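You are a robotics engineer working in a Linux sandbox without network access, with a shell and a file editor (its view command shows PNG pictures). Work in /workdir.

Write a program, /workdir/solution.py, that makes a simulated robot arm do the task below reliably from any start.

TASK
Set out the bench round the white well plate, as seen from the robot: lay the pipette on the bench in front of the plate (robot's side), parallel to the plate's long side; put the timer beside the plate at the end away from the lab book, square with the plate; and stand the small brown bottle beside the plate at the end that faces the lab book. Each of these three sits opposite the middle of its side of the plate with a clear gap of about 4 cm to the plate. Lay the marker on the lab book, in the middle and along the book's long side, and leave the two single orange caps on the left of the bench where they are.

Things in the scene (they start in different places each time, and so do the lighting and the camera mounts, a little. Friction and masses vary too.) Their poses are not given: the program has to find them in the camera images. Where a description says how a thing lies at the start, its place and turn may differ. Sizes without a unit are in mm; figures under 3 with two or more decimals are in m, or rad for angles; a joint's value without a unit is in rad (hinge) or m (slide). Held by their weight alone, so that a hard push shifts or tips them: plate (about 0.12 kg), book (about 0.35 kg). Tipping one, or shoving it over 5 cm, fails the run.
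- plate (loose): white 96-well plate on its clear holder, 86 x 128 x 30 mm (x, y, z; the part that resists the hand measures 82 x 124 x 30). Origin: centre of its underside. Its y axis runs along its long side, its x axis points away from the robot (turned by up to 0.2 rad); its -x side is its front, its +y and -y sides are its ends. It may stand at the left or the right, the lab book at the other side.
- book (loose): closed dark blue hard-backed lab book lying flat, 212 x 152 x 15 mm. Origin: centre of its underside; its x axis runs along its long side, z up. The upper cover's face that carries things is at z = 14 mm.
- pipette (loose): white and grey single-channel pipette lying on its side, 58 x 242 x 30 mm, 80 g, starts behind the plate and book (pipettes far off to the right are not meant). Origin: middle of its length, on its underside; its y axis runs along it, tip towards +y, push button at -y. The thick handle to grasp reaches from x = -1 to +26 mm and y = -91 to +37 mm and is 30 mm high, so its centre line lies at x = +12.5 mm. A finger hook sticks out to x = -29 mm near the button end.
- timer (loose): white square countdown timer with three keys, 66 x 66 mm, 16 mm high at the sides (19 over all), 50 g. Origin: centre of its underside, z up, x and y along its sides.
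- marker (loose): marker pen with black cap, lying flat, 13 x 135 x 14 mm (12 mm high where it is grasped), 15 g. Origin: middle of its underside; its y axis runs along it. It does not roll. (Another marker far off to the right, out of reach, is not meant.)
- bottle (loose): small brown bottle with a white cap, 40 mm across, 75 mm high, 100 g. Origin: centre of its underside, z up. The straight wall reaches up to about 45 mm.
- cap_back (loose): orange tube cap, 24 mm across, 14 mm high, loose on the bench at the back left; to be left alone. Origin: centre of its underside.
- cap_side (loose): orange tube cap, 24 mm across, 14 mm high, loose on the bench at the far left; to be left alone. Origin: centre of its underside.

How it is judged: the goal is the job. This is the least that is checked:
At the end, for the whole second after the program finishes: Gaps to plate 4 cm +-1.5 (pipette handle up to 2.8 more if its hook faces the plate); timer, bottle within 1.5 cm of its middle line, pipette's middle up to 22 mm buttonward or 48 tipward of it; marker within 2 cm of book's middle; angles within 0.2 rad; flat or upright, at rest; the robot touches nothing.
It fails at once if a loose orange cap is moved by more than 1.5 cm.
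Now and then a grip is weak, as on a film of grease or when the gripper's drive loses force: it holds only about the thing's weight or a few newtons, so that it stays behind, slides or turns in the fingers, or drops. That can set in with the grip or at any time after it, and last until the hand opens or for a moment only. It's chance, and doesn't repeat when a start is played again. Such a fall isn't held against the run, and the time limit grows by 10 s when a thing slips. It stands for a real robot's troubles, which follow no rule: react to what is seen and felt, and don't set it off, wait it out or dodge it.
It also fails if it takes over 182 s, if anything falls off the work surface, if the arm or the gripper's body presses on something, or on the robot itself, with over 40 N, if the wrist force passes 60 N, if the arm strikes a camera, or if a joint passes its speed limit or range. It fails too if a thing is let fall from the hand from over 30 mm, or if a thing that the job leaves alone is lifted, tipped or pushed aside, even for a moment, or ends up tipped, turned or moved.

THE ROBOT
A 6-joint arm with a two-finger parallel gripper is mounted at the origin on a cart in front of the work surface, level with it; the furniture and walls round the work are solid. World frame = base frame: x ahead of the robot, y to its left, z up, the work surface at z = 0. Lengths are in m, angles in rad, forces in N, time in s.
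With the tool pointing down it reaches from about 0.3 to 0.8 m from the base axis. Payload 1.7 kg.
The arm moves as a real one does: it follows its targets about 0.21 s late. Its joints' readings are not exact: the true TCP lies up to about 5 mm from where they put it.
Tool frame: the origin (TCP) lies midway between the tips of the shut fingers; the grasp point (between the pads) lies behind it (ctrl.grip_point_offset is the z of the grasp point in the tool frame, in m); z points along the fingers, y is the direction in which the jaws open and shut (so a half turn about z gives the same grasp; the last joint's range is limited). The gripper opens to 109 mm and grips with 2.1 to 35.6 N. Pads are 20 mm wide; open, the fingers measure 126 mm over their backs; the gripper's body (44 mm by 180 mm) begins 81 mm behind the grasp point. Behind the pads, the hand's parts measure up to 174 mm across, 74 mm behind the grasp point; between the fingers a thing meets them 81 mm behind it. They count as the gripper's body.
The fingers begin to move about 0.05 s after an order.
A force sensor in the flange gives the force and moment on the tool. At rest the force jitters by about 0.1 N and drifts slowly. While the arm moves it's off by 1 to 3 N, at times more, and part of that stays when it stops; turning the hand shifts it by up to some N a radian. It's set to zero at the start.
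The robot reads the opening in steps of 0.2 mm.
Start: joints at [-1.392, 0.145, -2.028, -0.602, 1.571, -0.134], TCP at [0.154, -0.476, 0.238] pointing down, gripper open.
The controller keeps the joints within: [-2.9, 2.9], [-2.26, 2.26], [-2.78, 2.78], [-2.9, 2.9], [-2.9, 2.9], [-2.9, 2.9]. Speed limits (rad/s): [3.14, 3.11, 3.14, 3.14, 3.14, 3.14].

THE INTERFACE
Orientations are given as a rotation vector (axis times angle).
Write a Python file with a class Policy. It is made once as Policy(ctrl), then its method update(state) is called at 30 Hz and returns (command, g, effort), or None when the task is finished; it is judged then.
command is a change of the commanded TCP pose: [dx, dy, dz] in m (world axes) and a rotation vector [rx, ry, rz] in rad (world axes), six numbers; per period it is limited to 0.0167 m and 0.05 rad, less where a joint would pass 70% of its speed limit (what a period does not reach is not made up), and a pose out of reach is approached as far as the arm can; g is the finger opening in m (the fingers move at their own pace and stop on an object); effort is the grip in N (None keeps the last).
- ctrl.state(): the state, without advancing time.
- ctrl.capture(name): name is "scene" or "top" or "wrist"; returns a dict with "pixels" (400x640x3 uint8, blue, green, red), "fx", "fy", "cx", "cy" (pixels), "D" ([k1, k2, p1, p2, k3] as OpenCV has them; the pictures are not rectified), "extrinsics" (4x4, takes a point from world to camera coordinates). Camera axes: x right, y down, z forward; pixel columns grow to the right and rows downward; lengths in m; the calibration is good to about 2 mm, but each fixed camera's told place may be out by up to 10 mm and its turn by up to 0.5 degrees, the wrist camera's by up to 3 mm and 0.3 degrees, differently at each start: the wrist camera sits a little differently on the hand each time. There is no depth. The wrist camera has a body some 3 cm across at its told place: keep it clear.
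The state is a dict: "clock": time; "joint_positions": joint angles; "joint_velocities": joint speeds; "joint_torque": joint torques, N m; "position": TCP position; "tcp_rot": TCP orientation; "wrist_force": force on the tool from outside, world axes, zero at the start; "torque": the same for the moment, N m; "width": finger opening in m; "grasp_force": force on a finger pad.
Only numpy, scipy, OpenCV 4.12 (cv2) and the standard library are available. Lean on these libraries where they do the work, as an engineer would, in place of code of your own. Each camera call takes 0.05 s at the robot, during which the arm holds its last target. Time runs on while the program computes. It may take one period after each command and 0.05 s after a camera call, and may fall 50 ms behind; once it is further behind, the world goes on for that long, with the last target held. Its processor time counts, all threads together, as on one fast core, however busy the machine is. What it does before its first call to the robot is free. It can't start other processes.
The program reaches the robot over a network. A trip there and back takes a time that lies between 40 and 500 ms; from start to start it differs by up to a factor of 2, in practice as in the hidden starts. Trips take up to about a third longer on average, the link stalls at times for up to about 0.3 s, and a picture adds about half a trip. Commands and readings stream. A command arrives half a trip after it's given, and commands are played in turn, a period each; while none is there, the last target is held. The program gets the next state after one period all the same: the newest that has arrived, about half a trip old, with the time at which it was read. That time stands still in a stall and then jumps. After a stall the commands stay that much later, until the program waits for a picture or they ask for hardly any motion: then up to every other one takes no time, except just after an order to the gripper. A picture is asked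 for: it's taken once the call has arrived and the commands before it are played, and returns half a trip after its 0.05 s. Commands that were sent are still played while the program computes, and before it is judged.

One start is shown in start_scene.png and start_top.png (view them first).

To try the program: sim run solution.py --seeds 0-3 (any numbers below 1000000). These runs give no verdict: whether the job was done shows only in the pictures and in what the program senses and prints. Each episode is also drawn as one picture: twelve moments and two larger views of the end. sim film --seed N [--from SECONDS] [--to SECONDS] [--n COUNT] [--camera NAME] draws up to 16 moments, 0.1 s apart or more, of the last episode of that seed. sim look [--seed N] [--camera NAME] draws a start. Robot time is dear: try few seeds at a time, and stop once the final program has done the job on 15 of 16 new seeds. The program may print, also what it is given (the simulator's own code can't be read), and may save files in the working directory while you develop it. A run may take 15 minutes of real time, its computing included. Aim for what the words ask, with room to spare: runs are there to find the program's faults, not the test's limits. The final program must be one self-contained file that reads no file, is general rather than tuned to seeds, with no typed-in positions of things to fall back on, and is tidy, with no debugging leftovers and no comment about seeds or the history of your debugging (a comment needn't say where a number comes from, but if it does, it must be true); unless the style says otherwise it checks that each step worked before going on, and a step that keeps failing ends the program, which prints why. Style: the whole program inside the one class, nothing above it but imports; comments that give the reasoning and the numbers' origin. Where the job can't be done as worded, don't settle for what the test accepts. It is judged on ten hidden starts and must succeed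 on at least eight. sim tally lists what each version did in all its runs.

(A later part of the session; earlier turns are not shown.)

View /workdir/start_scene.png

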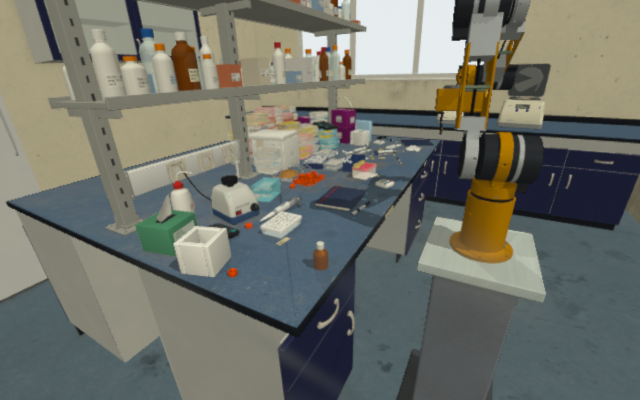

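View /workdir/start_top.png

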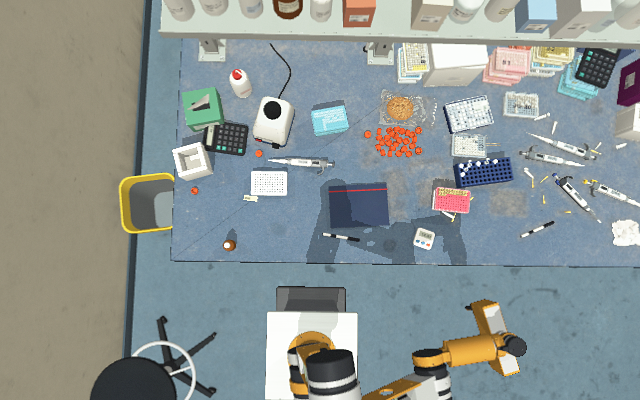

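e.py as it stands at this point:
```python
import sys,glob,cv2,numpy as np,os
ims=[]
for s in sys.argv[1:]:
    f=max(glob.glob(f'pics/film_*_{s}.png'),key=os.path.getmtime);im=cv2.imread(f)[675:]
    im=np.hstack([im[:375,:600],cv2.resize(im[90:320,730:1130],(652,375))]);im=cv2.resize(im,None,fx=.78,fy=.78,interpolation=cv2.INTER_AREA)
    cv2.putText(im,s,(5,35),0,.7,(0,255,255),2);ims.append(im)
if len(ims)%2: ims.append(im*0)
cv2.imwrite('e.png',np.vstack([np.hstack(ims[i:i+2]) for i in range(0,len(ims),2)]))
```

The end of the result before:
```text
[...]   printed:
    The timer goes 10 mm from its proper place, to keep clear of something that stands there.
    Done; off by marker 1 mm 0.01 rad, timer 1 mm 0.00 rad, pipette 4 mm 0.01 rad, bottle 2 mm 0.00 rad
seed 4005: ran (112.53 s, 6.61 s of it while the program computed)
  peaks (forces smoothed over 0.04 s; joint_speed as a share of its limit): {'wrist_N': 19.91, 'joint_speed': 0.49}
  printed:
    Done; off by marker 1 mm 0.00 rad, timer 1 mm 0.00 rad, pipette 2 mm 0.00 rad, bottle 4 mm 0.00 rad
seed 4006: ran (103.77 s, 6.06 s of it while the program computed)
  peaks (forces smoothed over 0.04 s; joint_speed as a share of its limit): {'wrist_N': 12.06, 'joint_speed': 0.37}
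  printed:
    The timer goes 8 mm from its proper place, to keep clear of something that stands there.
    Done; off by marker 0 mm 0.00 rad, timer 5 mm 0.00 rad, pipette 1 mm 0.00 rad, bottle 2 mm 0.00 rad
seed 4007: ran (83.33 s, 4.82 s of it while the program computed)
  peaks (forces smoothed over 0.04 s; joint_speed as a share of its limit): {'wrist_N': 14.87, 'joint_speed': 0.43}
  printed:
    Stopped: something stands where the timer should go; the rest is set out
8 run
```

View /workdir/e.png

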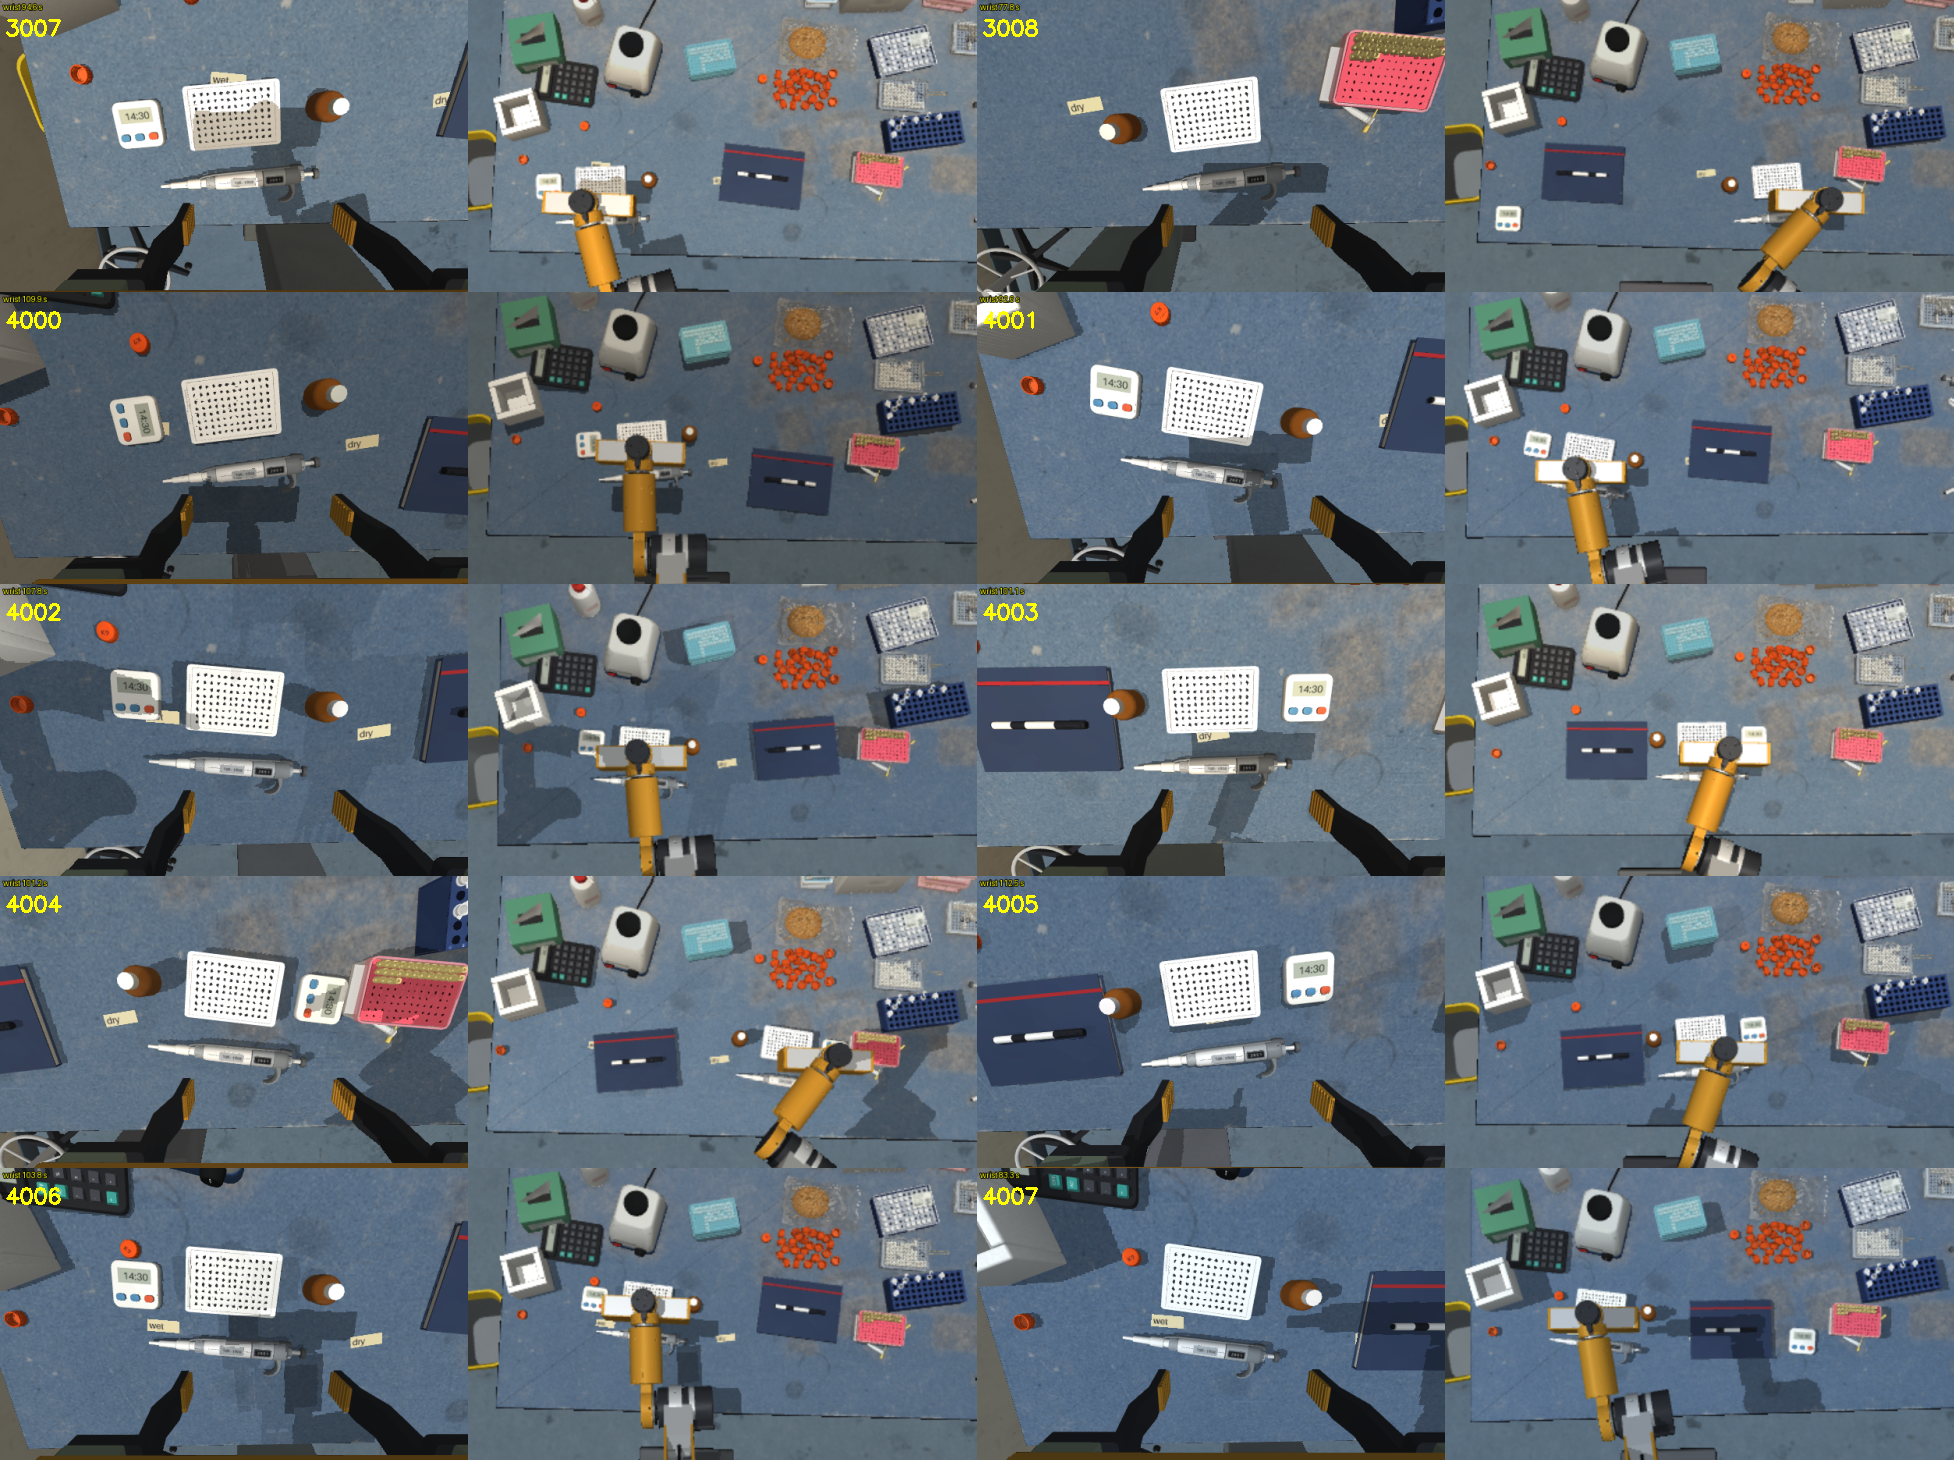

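```bash
cd /workdir; sim run solution.py --seeds 4008-4015 | grep -v drawn; python3 e.py $(seq 4008 4015); sim tally | tail -30
```

View /workdir/e.png

```bash
cd /workdir; sed -n '/ geometry and models/,/ moving$/p' solution.py
```

```text
seed 4008: ran (94.99 s, 5.67 s of it while the program computed)
  peaks (forces smoothed over 0.04 s; joint_speed as a share of its limit): {'wrist_N': 11.74, 'joint_speed': 0.52}
  printed:
    Done; off by marker 1 mm 0.00 rad, timer 5 mm 0.01 rad, pipette 2 mm 0.01 rad, bottle 2 mm 0.00 rad
seed 4009: ran (105.05 s, 5.69 s of it while the program computed)
  peaks (forces smoothed over 0.04 s; joint_speed as a share of its limit): {'wrist_N': 16.95, 'joint_speed': 0.52}
  printed:
    Done; off by marker 0 mm 0.00 rad, timer 2 mm 0.00 rad, pipette 1 mm 0.00 rad, bottle 2 mm 0.00 rad
seed 4010: ran (96.31 s, 5.53 s of it while the program computed)
  peaks (forces smoothed over 0.04 s; joint_speed as a share of its limit): {'wrist_N': 14.98, 'joint_speed': 0.37}
  printed:
    Done; off by marker 1 mm 0.01 rad, timer 2 mm 0.00 rad, pipette 1 mm 0.00 rad, bottle 2 mm 0.00 rad
seed 4011: ran (114.52 s, 8.09 s of it while the program computed)
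  peaks (forces smoothed over 0.04 s; joint_speed as a share of its limit): {'wrist_N': 14.0, 'joint_speed': 0.5}
  printed:
    62 s, pipette: the grip went weak in the lift
    70 s, pipette: the grip went weak in the lift
    Done; off by marker 0 mm 0.00 rad, timer 2 mm 0.00 rad, pipette 2 mm 0.00 rad, bottle 2 mm 0.00 rad
seed 4012: ran (95.56 s, 6.3 s of it while the program computed)
  peaks (forces smoothed over 0.04 s; joint_speed as a share of its limit): {'wrist_N': 13.89, 'joint_speed': 0.49}
  printed:
    Done; off by marker 1 mm 0.00 rad, timer 2 mm 0.01 rad, pipette 2 mm 0.00 rad, bottle 2 mm 0.00 rad
seed 4013: ran (104.14 s, 6.4 s of it while the program computed)
  peaks (forces smoothed over 0.04 s; joint_speed as a share of its limit): {'wrist_N': 15.8, 'joint_speed': 0.48}
  printed:
    Done; off by marker 1 mm 0.00 rad, timer 2 mm 0.00 rad, pipette 1 mm 0.01 rad, bottle 3 mm 0.00 rad
seed 4014: ran (103.13 s, 5.86 s of it while the program computed)
  peaks (forces smoothed over 0.04 s; joint_speed as a share of its limit): {'wrist_N': 18.73, 'joint_speed': 0.5}
  printed:
    Done; off by marker 0 mm 0.00 rad, timer 3 mm 0.01 rad, pipette 2 mm 0.01 rad, bottle 2 mm 0.00 rad
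seed 4015: ran (89.83 s, 5.33 s of it while the program computed)
  peaks (forces smoothed over 0.04 s; joint_speed as a share of its limit): {'wrist_N': 12.47, 'joint_speed': 0.5}
  printed:
    Done; off by marker 0 mm 0.00 rad, timer 2 mm 0.00 rad, pipette 1 mm 0.00 rad, bottle 1 mm 0.00 rad
8 run
versions 1-9: 17 runs
version 10, dev.py: 4 runs, on seeds 2,110,133,156; peak wrist force 18 N, highest fall 1 mm, largest shift of a thing to be left alone 1 mm
version 11, dev.py: 3 runs, on seeds 134,137,149; peak wrist force 62 N, highest fall 4 mm, largest shift of a thing to be left alone 0 mm
version 12, dev.py: 2 runs, on seeds 137,140; peak wrist force 13 N, highest fall 1 mm, largest shift of a thing to be left alone 0 mm
version 13, inj.py: 1 runs, on seeds 105; peak wrist force 12 N, highest fall 26 mm, largest shift of a thing to be left alone 0 mm
version 14, dev.py: 1 runs, on seeds 137; peak wrist force 19 N, highest fall 1 mm, largest shift of a thing to be left alone 0 mm
version 15, solution.py: 8 runs, on seeds 1000-1007; peak wrist force 19 N, highest fall 6 mm, largest shift of a thing to be left alone 0 mm
version 16, dev.py: 3 runs, on seeds 172,177,185; peak wrist force 15 N, highest fall 0 mm, largest shift of a thing to be left alone 0 mm
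version 17, solution.py: 8 runs, on seeds 2000-2007; peak wrist force 19 N, highest fall 1 mm, largest shift of a thing to be left alone 2 mm
version 18, dev.py: 1 runs, on seeds 2005; peak wrist force 12 N, highest fall 0 mm, largest shift of a thing to be left alone 0 mm
version 19, solution.py: 17 runs, on seeds 2005,3000-3015; peak wrist force 21 N, highest fall 8 mm, largest shift of a thing to be left alone 0 mm
version 20, dev.py: 2 runs, on seeds 3007-3008; peak wrist force 18 N, highest fall 0 mm, largest shift of a thing to be left alone 0 mm
version 21, solution.py as it stands: 18 runs, on seeds 3007-3008,4000-4015; peak wrist force 20 N, highest fall 1 mm, largest shift of a thing to be left alone 0 mm
```

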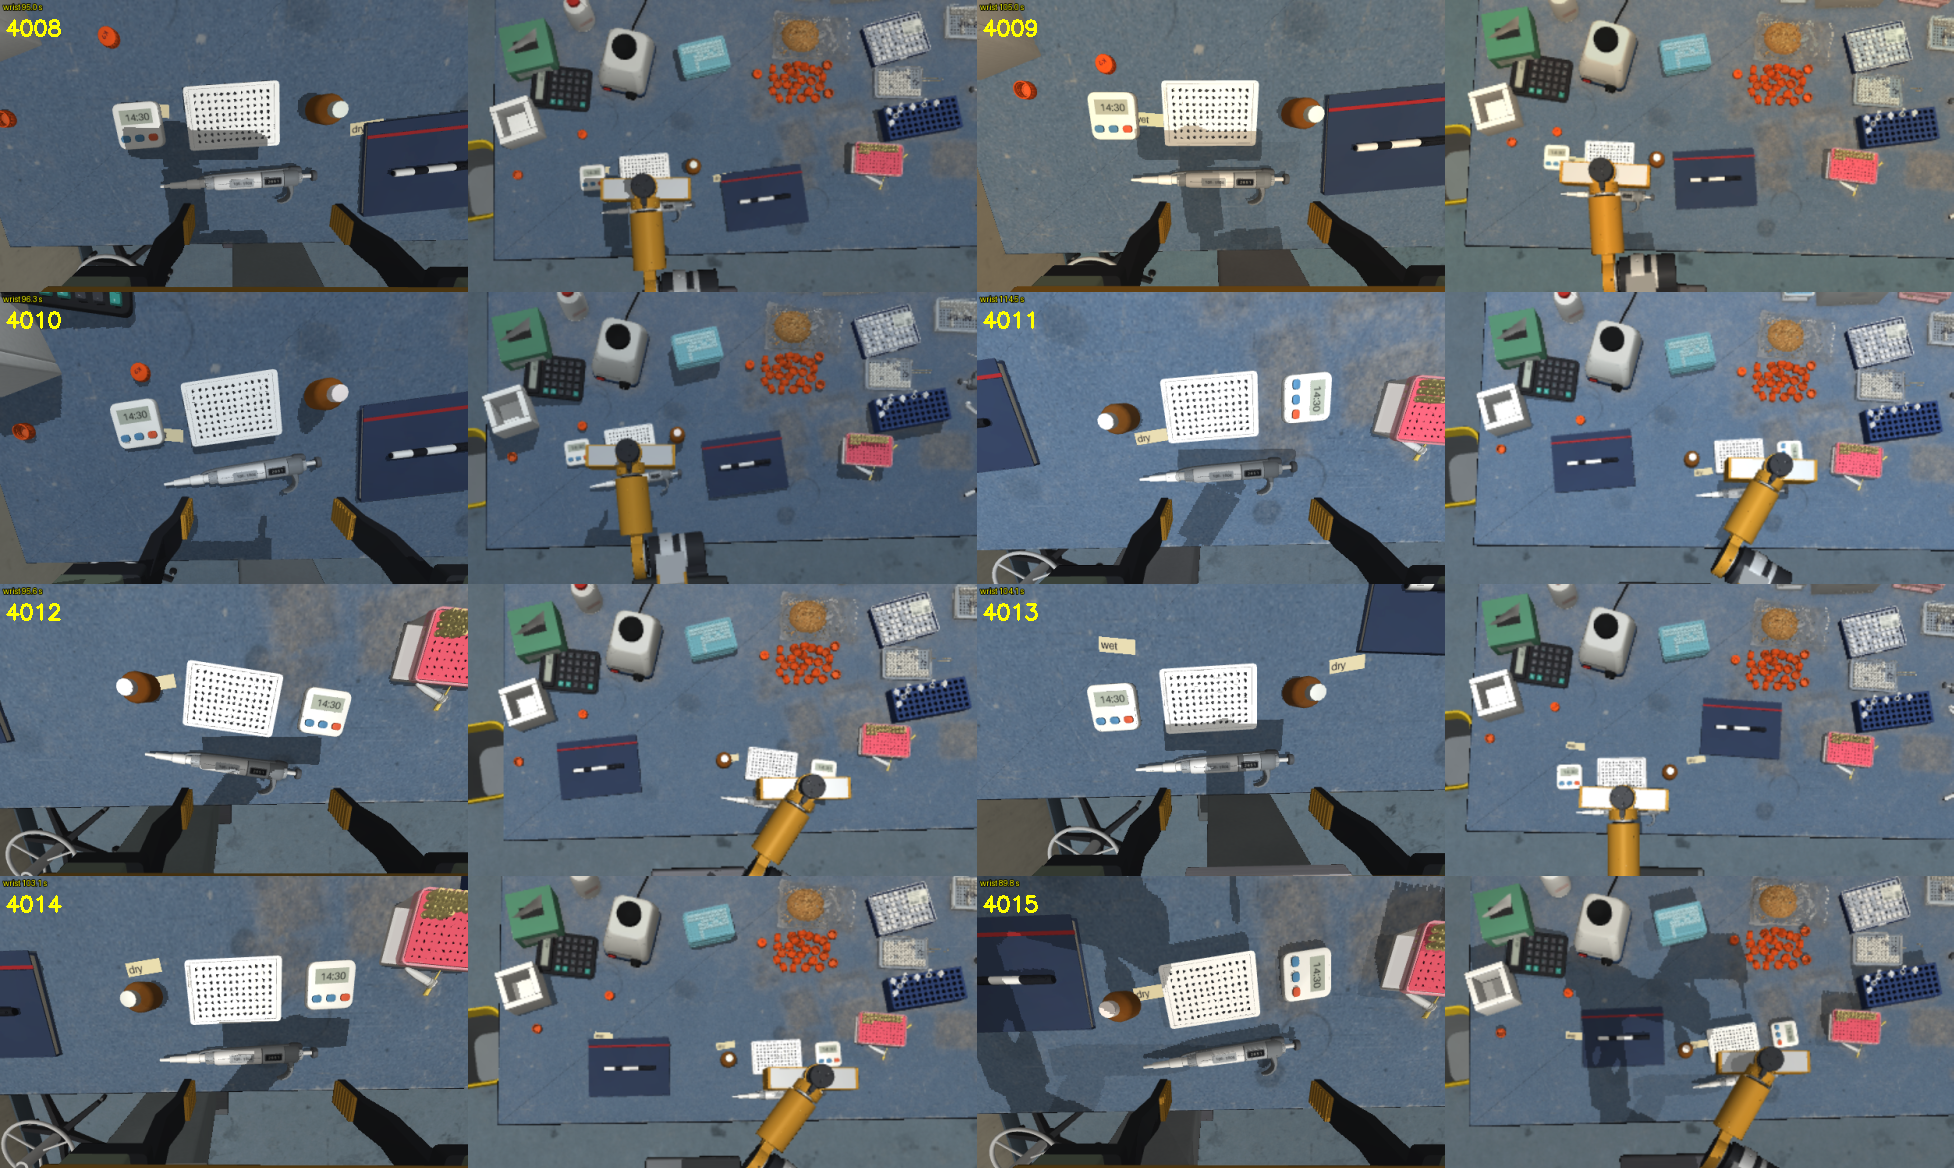

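```text
    # ------------------------------------------------------------------ geometry and models

    @staticmethod
    def wrap(angle, period=2 * np.pi):
        return (angle + period / 2) % period - period / 2

    @staticmethod
    def turned(points, angle):
        c, s = np.cos(angle), np.sin(angle)
        return np.asarray(points) @ np.array([[c, s], [-s, c]])

    @staticmethod
    def least_distance(beyond):
        """Least signed distance of points from a rectangle, given how far they lie beyond its sides."""
        return (np.linalg.norm(beyond.clip(0), axis=1) + beyond.max(1).clip(max=0)).min(initial=np.inf)

    def build_models(self):
        """Each thing as convex prisms (outline, bottom, top, colour), in painting order.

        Figures in mm: overall sizes from the task, details measured in wrist pictures.
        """
        def box(x0, x1, y0, y1):
            return [(x0, y0), (x1, y0), (x1, y1), (x0, y1)]

        def rounded(half_x, half_y, radius):
            rim = np.exp(1j * np.pi * (np.arange(24) + 0.5) / 12)
            rim = np.c_[rim.real, rim.imag]
            return radius * rim + np.sign(rim) * (half_x - radius, half_y - radius)

        def barrel(y0, r0, y1, r1, colour):
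            # A round body's outline lies at the height of its axis.
            return [(-r0, y0), (r0, y0), (r1, y1), (-r1, y1)], 15, 15, colour

        models = {
            "plate": [(rounded(43, 64, 4), 0, 29, self.GREY),
                      (rounded(42, 63, 4), 30, 30, self.WHITE)],
            "book": [(box(-106, 106, -76, 76), 10, 15, self.NAVY),
                     (box(-106, 106, 54, 60), 15, 15, self.RED)],
            # Unlike in the task, the pipette's origin is on its centre line.
            "pipette": [barrel(121, 2.5, 107, 2.5, self.WHITE), barrel(107, 4, 80, 5.5, self.WHITE),
                        barrel(80, 7, 52, 8.5, self.WHITE), barrel(52, 10, 37, 11, self.PALE),
                        barrel(37, 12.5, -36, 14, self.WHITE), barrel(-36, 14, -68, 14.5, self.PALE),
                        barrel(-68, 15, -91, 14, self.GREY), barrel(-91, 11, -97, 11, self.PALE),
                        barrel(-97, 3.5, -112, 3.5, self.WHITE), barrel(-112, 9, -121, 8, self.GREY),
                        ([(-12, -88), (-32, -80), (-30, -73), (-12, -75)], 10, 22, self.GREY),
                        ([(-32, -80), (-42, -62), (-37, -60), (-30, -73)], 10, 22, self.GREY),
                        (box(-5, 5, -64, -39), 30, 30, (0.0, 0.25))],
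            "timer": [(rounded(33, 33, 9), 2, 15, self.GREY),
                      (rounded(32, 32, 9), 16, 16, self.WHITE),
                      (box(3, 23, -23, 23), 17, 17, self.PALE),
                      (box(-22, -12, 14, 26), 19, 19, self.BLUE),
                      (box(-22, -12, -6, 6), 19, 19, self.BLUE),
                      (box(-22, -12, -26, -14), 19, 19, (0, 0))],  # orange, which match() blanks
            "bottle": [(rounded(20, 20, 20), 1, 48, self.BROWN),
                       (rounded(10, 10, 10), 65, 75, self.WHITE)],
            "fallen bottle": [(box(-20, 20, -37, 16), 20, 20, self.BROWN),
                              (box(-10, 10, 26, 38), 20, 20, self.WHITE)],
            "marker": [(box(-6, 6, -67.5, 67.5), 7, 7, self.BLACK),
                       (box(-5.5, 5.5, -25, 17), 8, 8, self.WHITE),
                       (box(-5.5, 5.5, 36, 65), 8, 8, self.WHITE)],
        }
        return {name: [(np.array(outline) / 1e3, bottom / 1e3, top / 1e3, colour)
                       for outline, bottom, top, colour in parts]
                for name, parts in models.items()}

    @staticmethod
    def build_cloud(parts):
        """A thing as an obstacle: its footprint as points 3 mm apart, with its full height."""
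        step, half = 0.003, 45
        footprint = np.zeros((2 * half + 1,) * 2, np.uint8)
        for outline, *_ in parts:
            cv2.fillConvexPoly(footprint, np.int32(np.round(outline / step + half)), 1)
        xy = (np.argwhere(footprint)[:, ::-1] - half) * step
        height = max(0.014, *(part[2] for part in parts))  # the marker is painted at mid-height
        return np.c_[xy, np.full(len(xy), height)]

    def cloud(self, name, pose):
        points = self.clouds[name]
        return np.c_[self.turned(points[:, :2], pose[2]) + pose[:2], points[:, 2]]

    def clouds_of(self, names):
        return np.vstack([self.cloud(name, self.poses[name]) for name in names])

    def obstacles(self, name):
        """Everything on the bench but the named thing."""
        return np.vstack([self.clutter, self.clouds_of(n for n in self.poses if n != name)])

    # ------------------------------------------------------------------ seeing

    @staticmethod
    def project(view, points):
        """Pixels of world points (cv2.projectPoints is too slow for whole grids)."""
        local = points @ view["extrinsics"][:3, :3].T + view["extrinsics"][:3, 3]
        # Rays far outside the picture are clipped, or the distortion would fold them back in.
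        x, y = (np.clip(local[..., i] / np.maximum(local[..., 2], 1e-3), -1.8, 1.8) for i in (0, 1))
        k1, k2, p1, p2, k3 = view["D"]
        r2 = x * x + y * y
        radial = 1 + r2 * (k1 + r2 * (k2 + r2 * k3))
        u = x * radial + 2 * p1 * x * y + p2 * (r2 + 2 * x * x)
        v = y * radial + 2 * p2 * x * y + p1 * (r2 + 2 * y * y)
        return np.stack([u * view["fx"] + view["cx"], v * view["fy"] + view["cy"]], -1)

    @staticmethod
    def grid(centre, half_cells, step, z):
        """World points of a level raster; columns run along x, rows along y."""
        axes = [c + np.arange(-n, n + 1) * step for c, n in zip(centre, half_cells)]
        x, y = np.meshgrid(*axes)
        return np.dstack([x, y, np.full_like(x, z)])

    def sample(self, view, image, grid):
        return cv2.remap(image, np.float32(self.project(view, grid)), None, cv2.INTER_LINEAR)

    def features(self, view):
        """Brightness (log red) and warmth (log red/blue) of each pixel, relative to the bench.

        Shadows hardly change warmth; brightness tells white things from the bench's grey stains.
        """
        log = np.log(np.float32(view["pixels"]) + 10)  # the offset quiets the noise in the dark
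        image = np.dstack([log[..., 2], log[..., 2] - log[..., 0]])
        ahead = self.sample(view, image, self.grid((0.55, 0), (40, 100), 0.005, 0)).reshape(-1, 2)
        blue = ahead[ahead[:, 1] < -0.18]
        if len(blue) == 0:
            raise self.GiveUp("the blue bench is not in the picture")
        # The brighter half of what is blue is lit bench, rather than shadow or book.
        return image - np.median(blue[blue[:, 0] >= np.median(blue[:, 0])], axis=0)

    def capture(self, camera):
        view = dict(self.ctrl.capture(camera), camera=camera)
        self.state = self.ctrl.state()  # the last readings have aged while the picture came
        view["visible"] = np.ones(view["pixels"].shape[:2], np.float32)
        placement = np.linalg.inv(view["extrinsics"])
        if camera == "wrist":
            placement[:2, 3] -= self.turned(self.wrist_error, self.hand[3])
            view["extrinsics"] = np.linalg.inv(placement)
            self.blank_hand(view)
        view["eye"] = placement[:3, 3]
        view["features"] = self.features(view)
        return view

    def blank_hand(self, view):
        """Mark what the hand hides; its orange parts would also pass for the bottle."""
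        jaw = self.state["width"] / 2
        # Cross-sections of a finger and half the body: (half size in x, from y, to y, height).
        tip, heel = (0.011, jaw - 0.001, jaw + 0.01, 0), (0.012, jaw - 0.001, jaw + 0.014, 0.026)
        root = (0.016, jaw + 0.008, jaw + 0.036, 0.085)
        body = (0.021, 0, 0.09, 0.088), (0.022, 0, 0.09, 0.15)
        for sections, side in itertools.product([(tip, heel), (heel, root), body], (-1, 1)):
            corners = np.array([(x, side * y, z) for half, y0, y1, z in sections
                                for x in (-half, half) for y in (y0, y1)])
            corners = Rotation.from_rotvec(self.state["tcp_rot"]).apply(corners * (1, 1, -1))
            pixels = self.project(view, corners + self.state["position"])
            cv2.fillConvexPoly(view["visible"], cv2.convexHull(np.int32(pixels)), 0)

    def render(self, name, yaw, eye, plane, step, half):
        """The thing as seen from eye (relative to its origin), cast on to a level plane.

        Returns the template and a mask of the thing with a 9 mm rim of bench.
        """
        fine = 3  # oversampling, for soft edges
        size = 2 * half + 1
        canvas = np.zeros((size * fine, size * fine, 3), np.float32)
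        for outline, bottom, top, colour in self.models[name]:
            rays = self.turned(outline, yaw) - eye[:2]
            cast = np.vstack([eye[:2] + rays * (eye[2] - plane) / (eye[2] - z) for z in (bottom, top)])
            cells = (cast / step + half) * fine + (fine - 1) / 2
            cv2.fillConvexPoly(canvas, cv2.convexHull(np.int32(cells * 16)), (*colour, 1), shift=4)
        canvas = cv2.resize(canvas, (size, size), interpolation=cv2.INTER_AREA)
        rim = cv2.getStructuringElement(cv2.MORPH_ELLIPSE, (2 * round(0.009 / step) + 1,) * 2)
        return canvas[..., :2], cv2.dilate(np.float32(canvas[..., 2] > 0.3), rim)

    def match(self, name, view, centre, span, yaws, step, base=0.0, allowed=None):
        """Best (score, pose) of a thing within span of centre, its underside at height base.

        The score is the concordance correlation, which unlike plain correlation reaches 1 only
        if the colours agree as well as the pattern. Hidden parts do not count either way, but
        half of the thing must be in view.
        """
        def correlate(picture, kernel):
            return cv2.matchTemplate(picture, kernel, cv2.TM_CCORR)

        def visible_sum(kernel):
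            return kernel.sum() if all_visible else correlate(visible, kernel)

        parts, weights = self.models[name], self.WEIGHTS[view["camera"]]
        plane = parts[0][2]
        radius = max(np.linalg.norm(part[0], axis=1).max() for part in parts)
        half = int((radius + 0.012 + plane) / step)  # with room for the rim and for parallax
        grid = self.grid(centre, half + np.int32(np.ones(2) * span / step), step, base + plane)
        light, warm = cv2.split(self.sample(view, view["features"], grid))
        visible = self.sample(view, view["visible"], grid)
        all_visible = visible.min() > 0.99
        if name != "book":
            light *= (warm / 0.1).clip(0, 1)  # whatever is blue is background, however dark
        colours = np.float32([(0, 0)] + [part[3] for part in parts])
        image = np.dstack([light, warm])
        if colours[:, 1].max() < 0.4:  # to a colourless thing, pink and orange are background too
            image *= ((0.65 - warm[..., None]) / 0.15).clip(0, 1)
        # Clipping to the model's own range keeps vivid neighbours from outweighing the thing.
        image = image.clip(colours.min(0), colours.max(0)) * weights
        power = (image ** 2).sum(2) * visible
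        image *= visible[..., None]
        places = grid[half:-half, half:-half, :2]
        valid = True if allowed is None else allowed(places)
        best = (-np.inf, None)
        for yaw in yaws:
            template, mask = self.render(name, yaw, view["eye"] - (*centre, base), plane, step, half)
            template, mask = template * weights, mask / mask.sum()
            weighted = template * mask[..., None]
            share = visible_sum(mask)
            means = sum(correlate(image[..., i], mask) * visible_sum(weighted[..., i])
                        for i in (0, 1)) / np.maximum(share, 0.5)
            spread = correlate(power, mask) + visible_sum((weighted * template).sum(2)) - 2 * means
            scores = 2 * (correlate(image, weighted) - means) / np.maximum(spread, 1e-3)
            scores *= valid & (share > 0.5)
            peak = np.unravel_index(scores.argmax(), scores.shape)
            if scores[peak] > best[0]:
                best = (scores[peak], np.r_[places[peak], yaw])
        return best

    def refine(self, name, view, pose, span, base=0.0):
        """Match near a guess, first on a 3 mm raster and then on a 1 mm one."""
        steps = np.zeros(1) if name == "bottle" else np.arange(-3, 4)
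        _, pose = self.match(name, view, pose[:2], span, pose[2] + 0.05 * steps, 0.003, base)
        return self.match(name, view, pose[:2], 0.006, pose[2] + 0.012 * steps, 0.001, base)

    def search(self, name, view, centre, span):
        """Match in any turn, anywhere in an area that the arm can reach."""
        def allowed(places):
            valid = np.linalg.norm(places, axis=2) < 0.8
            if name == "timer":  # a corner of the plate looks much like it
                valid &= np.linalg.norm(places - self.poses["plate"][:2], axis=2) > 0.05
            return valid

        # Steps of 0.1 rad put the ends of the long things out by 6 mm at most.
        yaws = {"plate": np.arange(-3, 4) * 0.1, "bottle": [0.0],
                "timer": np.arange(-np.pi, np.pi, 0.2)}.get(name, np.arange(-np.pi, np.pi, 0.1))
        step = 0.006 if name == "book" else 0.004
        _, pose = self.match(name, view, centre, span, yaws, step, allowed=allowed)
        return self.refine(name, view, pose, 0.03, self.support(name, pose))

    def search_bench(self, name, top):
        """Rough pose of a thing from the top camera, which sees all of the arm's reach."""
        score, pose = self.search(name, top, (0.55, 0), (0.25, 0.7))
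        if score < self.LIKELY:
            raise self.GiveUp(f"the {name} is not to be seen on the bench")
        return pose

    def find_clutter(self, view, centre, half_cells, step):
        """Points (x, y, height) of all that is neither bench nor one of the six known things."""
        def disc(size):
            return cv2.getStructuringElement(cv2.MORPH_ELLIPSE, (int(size / step) | 1,) * 2)

        grid = self.grid(centre, half_cells, step, 0.01)
        light, warm = cv2.split(self.sample(view, view["features"], grid))
        vivid = warm > 1.2  # the orange caps
        # Stains are at most about half as bright as the plate, shadows not as dark as black.
        found = (light > 0.7 * self.white_level) | (light < -0.75) | (warm > 0.6) | (warm < -0.25)
        if view["camera"] == "wrist":
            # Shaded white plastic has the colour of the stains, but from close by not their grain.
            patch = np.ones((5, 5), np.uint8)
            grain = cv2.morphologyEx(cv2.blur(warm, (2, 2)), cv2.MORPH_GRADIENT, patch)
            found &= (light > -0.75) | (warm < -0.25)  # the hand's shadow can be very dark
            plain = cv2.morphologyEx(np.uint8((grain < 0.02) & (warm > 0.15)), cv2.MORPH_OPEN, None)
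            found |= cv2.dilate(plain, patch) > 0
            found |= self.sample(view, view["visible"], grid) < 0.99  # unseen is not free
        known = cKDTree(self.clouds_of(self.poses)[:, :2])
< truncated lines 267-284 >
...s them a wide berth.
        layers = [(grid[low], 0.014), (grid[found & vivid], 0.04), (tall, self.TALL), (feet, self.TALL)]
        return np.vstack([np.c_[xy[:, :2], np.full(len(xy), height)] for xy, height in layers])

    def support(self, name, pose):
        """Height of a thing's underside at its middle, should it lie or lean on book or plate."""
        if name not in self.GRASPS:
            return 0.0
        local, world = self.clouds[name][::4, :2], self.cloud(name, pose)[::4, :2]
        ground = np.zeros(len(local))
        for other in ("book", "plate"):
            x, y, yaw = self.poses[other]
            *half, height = self.clouds[other].max(0)
            # An overlap of under 6 mm is more likely a measuring error.
            ground[(np.abs(self.turned(world - (x, y), -yaw)) + 0.006 < half).all(1)] = height
        if name == "pipette":  # it rests on its handle; the ends are thinner
            ground -= np.interp(local[:, 1], (-0.1, -0.09, 0.037, 0.12), (0.007, 0, 0, 0.013))
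            local = local - (0, self.GRASPS[name]["along"][0])
        # It settles in the lowest plane that is nowhere below the ground.
        return linprog((0, 0, 1), -np.c_[local, np.ones(len(local))], -ground, bounds=(-1, 1)).fun

    def measure(self, name, view, least_score, span=0.03):
        """Update a thing's pose from a wrist picture; False if it is not where it was."""
        guess = self.poses[name]
        score, pose = self.refine(name, view, guess, span, self.support(name, guess))
        if score > least_score:
            self.poses[name] = pose
        return score > least_score

    def locate(self, name):
        """Measure the thing under the hand, searching ever wider if it is not there."""
        view = self.capture("wrist")
        if name in self.astray or not self.measure(name, view, self.SURE):
            score, pose = self.search(name, view, self.hand[:2], 0.16)
            if score < self.LIKELY:
                yield from self.travel(self.home[:2], self.home[3], self.home[2])
                pose = self.search_bench(name, self.capture("top")) + (*self.top_error, 0)
            self.poses[name] = pose
            if np.linalg.norm(pose[:2] - self.hand[:2]) > 0.06:
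                yield from self.travel(pose[:2], 0)
                view = self.capture("wrist")
                if not self.measure(name, view, self.LIKELY):
                    raise self.Setback("it is not to be seen lying as it should")
        if name == "bottle":
            upright, fallen = (self.search(model, view, self.poses[name][:2], 0.03)[0]
                               for model in ("bottle", "fallen bottle"))
            if fallen > upright:
                raise self.GiveUp("the bottle has fallen over")
        self.astray.discard(name)

    # ------------------------------------------------------------------ planning

    def goal(self, name):
        plate, book = self.poses["plate"], self.poses["book"]
        if name == "marker":
            return book + (0, 0, np.pi / 2)
        book_end = np.sign(self.turned(book[:2] - plate[:2], -plate[2])[1])
        away = self.GAP + self.GRASPS[name]["width"] / 2
        # Half the plate is 43 x 64 mm. The pipette's hook points at the robot, out of the gap.
        offset = {"pipette": (-0.043 - away, 0), "timer": (0, -book_end * (0.064 + away)),
                  "bottle": (0, book_end * (0.064 + away))}[name]
        return plate + (*self.turned(np.add(offset, self.shifts.get(name, 0)), plate[2]), 0)

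    def fixtures_near(self, name):
        """Points of the clutter and the book within 25 mm of a thing's goal."""
        points = np.vstack([self.clutter, self.clouds_of(["book"])])[:, :2]
        spot = cKDTree(self.cloud(name, self.goal(name))[:, :2])
        return points[np.isfinite(spot.query(points, distance_upper_bound=0.025)[0])]

    def clearance(self, name, pose, points):
        """Distance from a thing's outline to the nearest point; negative if one lies inside."""
        local = self.turned(points - pose[:2], -pose[2])
        return min((local @ sides[:, :2].T + sides[:, 2]).max(1).min(initial=np.inf)
                   for sides in self.sides[name])

    def make_room(self, name):
        """Shift a goal as little as will keep it off its neighbours, or find that nothing will."""
        goal, points = self.goal(name), self.fixtures_near(name)
        options = []
        for shift in itertools.product(np.linspace(-self.MAX_SHIFT, self.MAX_SHIFT, 13), repeat=2):
            room = self.clearance(name, goal + (*self.turned(shift, goal[2]), 0), points)
            # 5 mm of air is worth a shift of up to 8 mm; only contact is worth more.
            cost = np.dot(shift, shift) / 0.016 + max(0, 0.005 - room) + 4 * max(0, -room)
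            options.append((cost, room, shift))
        _, room, shift = min(options)
        if room < -0.002:  # the clutter's outline errs on the safe side by about that much
            self.no_room.append(name)
        elif np.linalg.norm(shift) > 0.001:
            self.shifts[name] = np.array(shift)
            print(f"The {name} goes {1e3 * np.linalg.norm(shift):.0f} mm from its proper place, "
                  "to keep clear of something that stands there.")

    def miss(self, name):
        """Distance and angle between a thing and its goal."""
        error = self.poses[name] - self.goal(name)
        turn = self.wrap(error[2], 2 * np.pi / self.GRASPS[name]["same"])
        return np.linalg.norm(error[:2]), 0.0 if name == "bottle" else abs(turn)

    def in_place(self, name):
        distance, angle = self.miss(name)
        goal = self.goal(name)
        # A shifted goal has used up most of the allowance on one side.
        off = self.turned((self.poses[name] - goal)[:2], -goal[2]) + self.shifts.get(name, 0)
        return (distance < self.PLACE_TOL and angle < self.TURN_TOL
                and np.abs(off).max() < self.MAX_SHIFT + 0.002)

    def finger_room(self, hand, opening, points):
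        """Least level distance between the fingers and the obstacle points that reach up to them."""
        points = points[points[:, 2] > hand[2]]
        heights = np.where(points[:, 2] == self.TALL, self.USUAL, points[:, 2])
        # The fingers' backs slope from 9 mm at the pads to 33 mm where the body begins.
        back = opening / 2 + np.interp(heights - hand[2], (0.015, 0.085), (0.009, 0.033))
        x, y = np.abs(self.turned(points[:, :2] - hand[:2], -hand[3])).T
        return self.least_distance(np.c_[x - 0.011, y - back])

    def body_room(self, hand, points):
        """The same for the hand's body, 44 x 180 mm, which begins 85 mm above the fingertips."""
        local = self.turned(points[points[:, 2] > hand[2] + 0.083, :2] - hand[:2], -hand[3])
        return self.least_distance(np.abs(local) - (0.022, 0.09))

    def plan_grasp(self, name, goal):
        """Choose among all ways to take a thing to goal: (room, pick, place, opening, end pose)."""
        spec, pose, points = self.GRASPS[name], self.poses[name], self.obstacles(name)

        def hand_at(thing, base, turn, along):
            offset = (0, along) if name == "pipette" else self.turned((along, 0), turn)
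            xy = thing[:2] + self.turned(offset, thing[2])
            bearing = np.arctan2(xy[1], xy[0])
            return np.r_[xy, base + spec["depth"], bearing + self.wrap(thing[2] + turn - bearing)]

        def risk(hand, room, near):
            # Beyond 1.9 rad the wrist camera nears the forearm, and then the last joint its stop.
            twist = abs(hand[3] - np.arctan2(hand[1], hand[0]))
            cost = 20 * max(0, twist - 1.9) + (1e3 if twist > 2.5 else 0)
            cost += 60 * max(0, 0.03 - room) + 1500 * max(0, 0.006 - room)
            # The body counts for less, as most clutter is lower than assumed, and not at all with
            # the pipette, where it can lean away.
            return cost + (name != "pipette") * 150 * max(0, 0.02 - self.body_room(hand, near))

        near_pose, near_goal = (points[np.linalg.norm(points[:, :2] - p[:2], axis=1) < 0.14]
                                for p in (pose, goal))
        pose_base, goal_base = self.support(name, pose), self.support(name, goal)
        options = []
        # The tall things can also be gripped higher up, which takes the fingers over the book.
        raises = (0, 0.013) if spec["side"] > 0.025 else (0,)
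        for turn, along, raised in itertools.product(spec["turns"], spec["along"], raises):
            pick = hand_at(pose, pose_base + raised, turn, along)
            # Open 14 mm either side of the thing, or down to 5 mm where neighbours are close.
            for slack in (0.014, 0.01, 0.007, 0.005):
                opening = spec["width"] + 2 * slack
                pick_room = self.finger_room(pick, opening, near_pose)
                if pick_room > slack:
                    break
            cost = risk(pick, pick_room + (slack - 0.014) / 2, near_pose)
            cost += 0.5 * abs(pick[3] - self.hand[3]) + 70 * abs(along - spec["along"][0]) + 200 * raised
            for k in range(spec["same"]):
                end = goal + (0, 0, 2 * np.pi * k / spec["same"])
                place = hand_at(end, goal_base + raised, turn, along)
                place_room = self.finger_room(place, spec["width"] + self.LET_GO, near_goal)
                total = cost + risk(place, place_room, near_goal) + 0.7 * abs(place[3] - pick[3])
                options.append((total, (min(pick_room, place_room), pick, place, opening, end)))
        return min(options, key=lambda option: option[0])[1]

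    def plan_lean(self, name, pick):
        """The lean that keeps the hand's body off tall clutter beside the pipette, if any."""
        tall = self.clutter[self.clutter[:, 2] == self.TALL]
        if name != "pipette" or self.body_room(pick, tall) > 0.025:
            return 0
        nearest = tall[np.linalg.norm(tall[:, :2] - pick[:2], axis=1).argmin(), :2]
        return np.copysign(self.LEAN, self.turned(nearest - pick[:2], -pick[3])[1])

    def blockers(self, name, movable):
        """Those of the movable things that lie on this one's goal."""
        spot = cKDTree(self.cloud(name, self.goal(name))[:, :2])
        return [other for other in movable if other != name
                and spot.query(self.clouds_of([other])[:, :2])[0].min() < self.ROOM]

    def bench_spots(self, step):
        """Raster of places that are surely on the bench and well within reach."""
        spots = np.array(list(itertools.product(*(np.arange(*span, step) for span in self.bench))))
        return spots[np.linalg.norm(spots, axis=1) < 0.72]

    def parking(self, name):
        """A free place near a thing, clear of all goals."""
        taken = np.vstack([self.obstacles(name)] + [self.cloud(n, self.goal(n)) for n in self.GRASPS])
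        spots = self.bench_spots(0.02)
        radius = np.linalg.norm(self.clouds[name][:, :2], axis=1).max()
        room = cKDTree(taken[:, :2]).query(spots)[0] - radius
        way = sum(np.linalg.norm(spots - p[:2], axis=1) for p in (self.poses[name], self.goal(name)))
        # Room counts up to 35 mm, which is enough for a finger.
        return np.r_[spots[np.argmin(way - 30 * room.clip(max=0.035))], self.goal(name)[2]]

    def next_move(self, waiting):
        """The thing to move next and where to. If all goals are taken, one thing is parked."""
        movable = waiting + self.no_room
        blockers = {name: self.blockers(name, movable) for name in waiting}
        moves = [(name, self.goal(name)) for name in waiting if not blockers[name]]
        if not moves:
            moves = [(name, self.parking(name)) for name in movable
                     if any(name in others for others in blockers.values())]
        rooms = []
        for move in moves:
            rooms.append(self.plan_grasp(*move)[0])
            if rooms[-1] > self.ROOM / 2:
                return move
        return moves[np.argmax(rooms)]

    def plan_carry(self, name, pick, place):
        """Path of the hand from pick to place: straight, or round about if that is lower.

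        Things are carried low, so that one that slips out neither tips nor tumbles.
        """
        points = self.obstacles(name)
        # Map of the highest obstacle within ROOM of each 5 mm cell.
        step, corner = 0.005, np.array([0.0, -1.0])
        heights = np.zeros((220, 400), np.float32)

        def cells(xy):
            return tuple(np.int32((xy - corner) / step + 0.5).clip(0, (219, 399)).T)

        np.maximum.at(heights, cells(points[:, :2]), points[:, 2])
        heights = cv2.dilate(heights, cv2.getStructuringElement(cv2.MORPH_ELLIPSE, (7, 7)))
        # The load with the fingers, and the hand's body 80 mm higher, in the hand's frame.
        finger = self.GRASPS[name]["width"] / 2 + 0.016
        load = self.turned(self.clouds_of([name])[::3, :2] - pick[:2], -pick[3])
        load = np.vstack([load, list(itertools.product((-0.01, 0.01), (-finger, finger)))])
        body = np.array(list(itertools.product((-0.022, 0.022), np.linspace(-0.09, 0.09, 9))))
        load, body = load @ (1, 1j), body @ (1, 1j)

        def highest_under(shape, hands):
            swept = np.exp(1j * hands[:, 3:]) * shape + (hands[:, :2] @ (1, 1j))[:, None]
            return heights[cells(np.dstack([swept.real, swept.imag]))].max(0)

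        spots = self.bench_spots(0.02)
        lanes = [[(x, pick[1]), (x, place[1])] for x in np.unique(spots[:, 0])]
        options = []
        for corners in [[], *lanes, *spots[::3, None]]:
            xy = np.array([pick[:2], *corners, place[:2]])
            run = np.r_[0, np.linalg.norm(np.diff(xy, axis=0), axis=1).cumsum()]
            stations = np.linspace(0, run[-1], 80)
            path = np.linspace(pick, place, 80)
            path[:, :2] = np.transpose([np.interp(stations, run, axis) for axis in xy.T])
            floor = np.maximum(highest_under(load, path), highest_under(body, path) - 0.08)
            # Ramps of 45 degrees that end 35 mm short of an obstacle, as the arm rounds corners.
            floor = (floor - (np.abs(stations - stations[:, None]) - 0.035).clip(0)).max(1)
            # Once up, the hand never sinks so far that it could come down on a dropped load.
            to_come = np.maximum.accumulate(floor[::-1])[::-1].clip(self.clouds[name][0, 2])
            path[:, 2] = np.minimum(np.maximum.accumulate(floor), to_come)
            # 10 cm of detour is worth about 1 cm of height.
            options.append((run[-1] + 5 * (path[:, 2].max() + path[:, 2].mean()), path))
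        path = min(options, key=lambda option: option[0])[1]
        air = 0.014 if name == "bottle" else 0.022  # more for things whose ends may droop
        path[:, 2] += air + pick[2] - self.support(name, self.poses[name])
        return path

    # ------------------------------------------------------------------ moving
```

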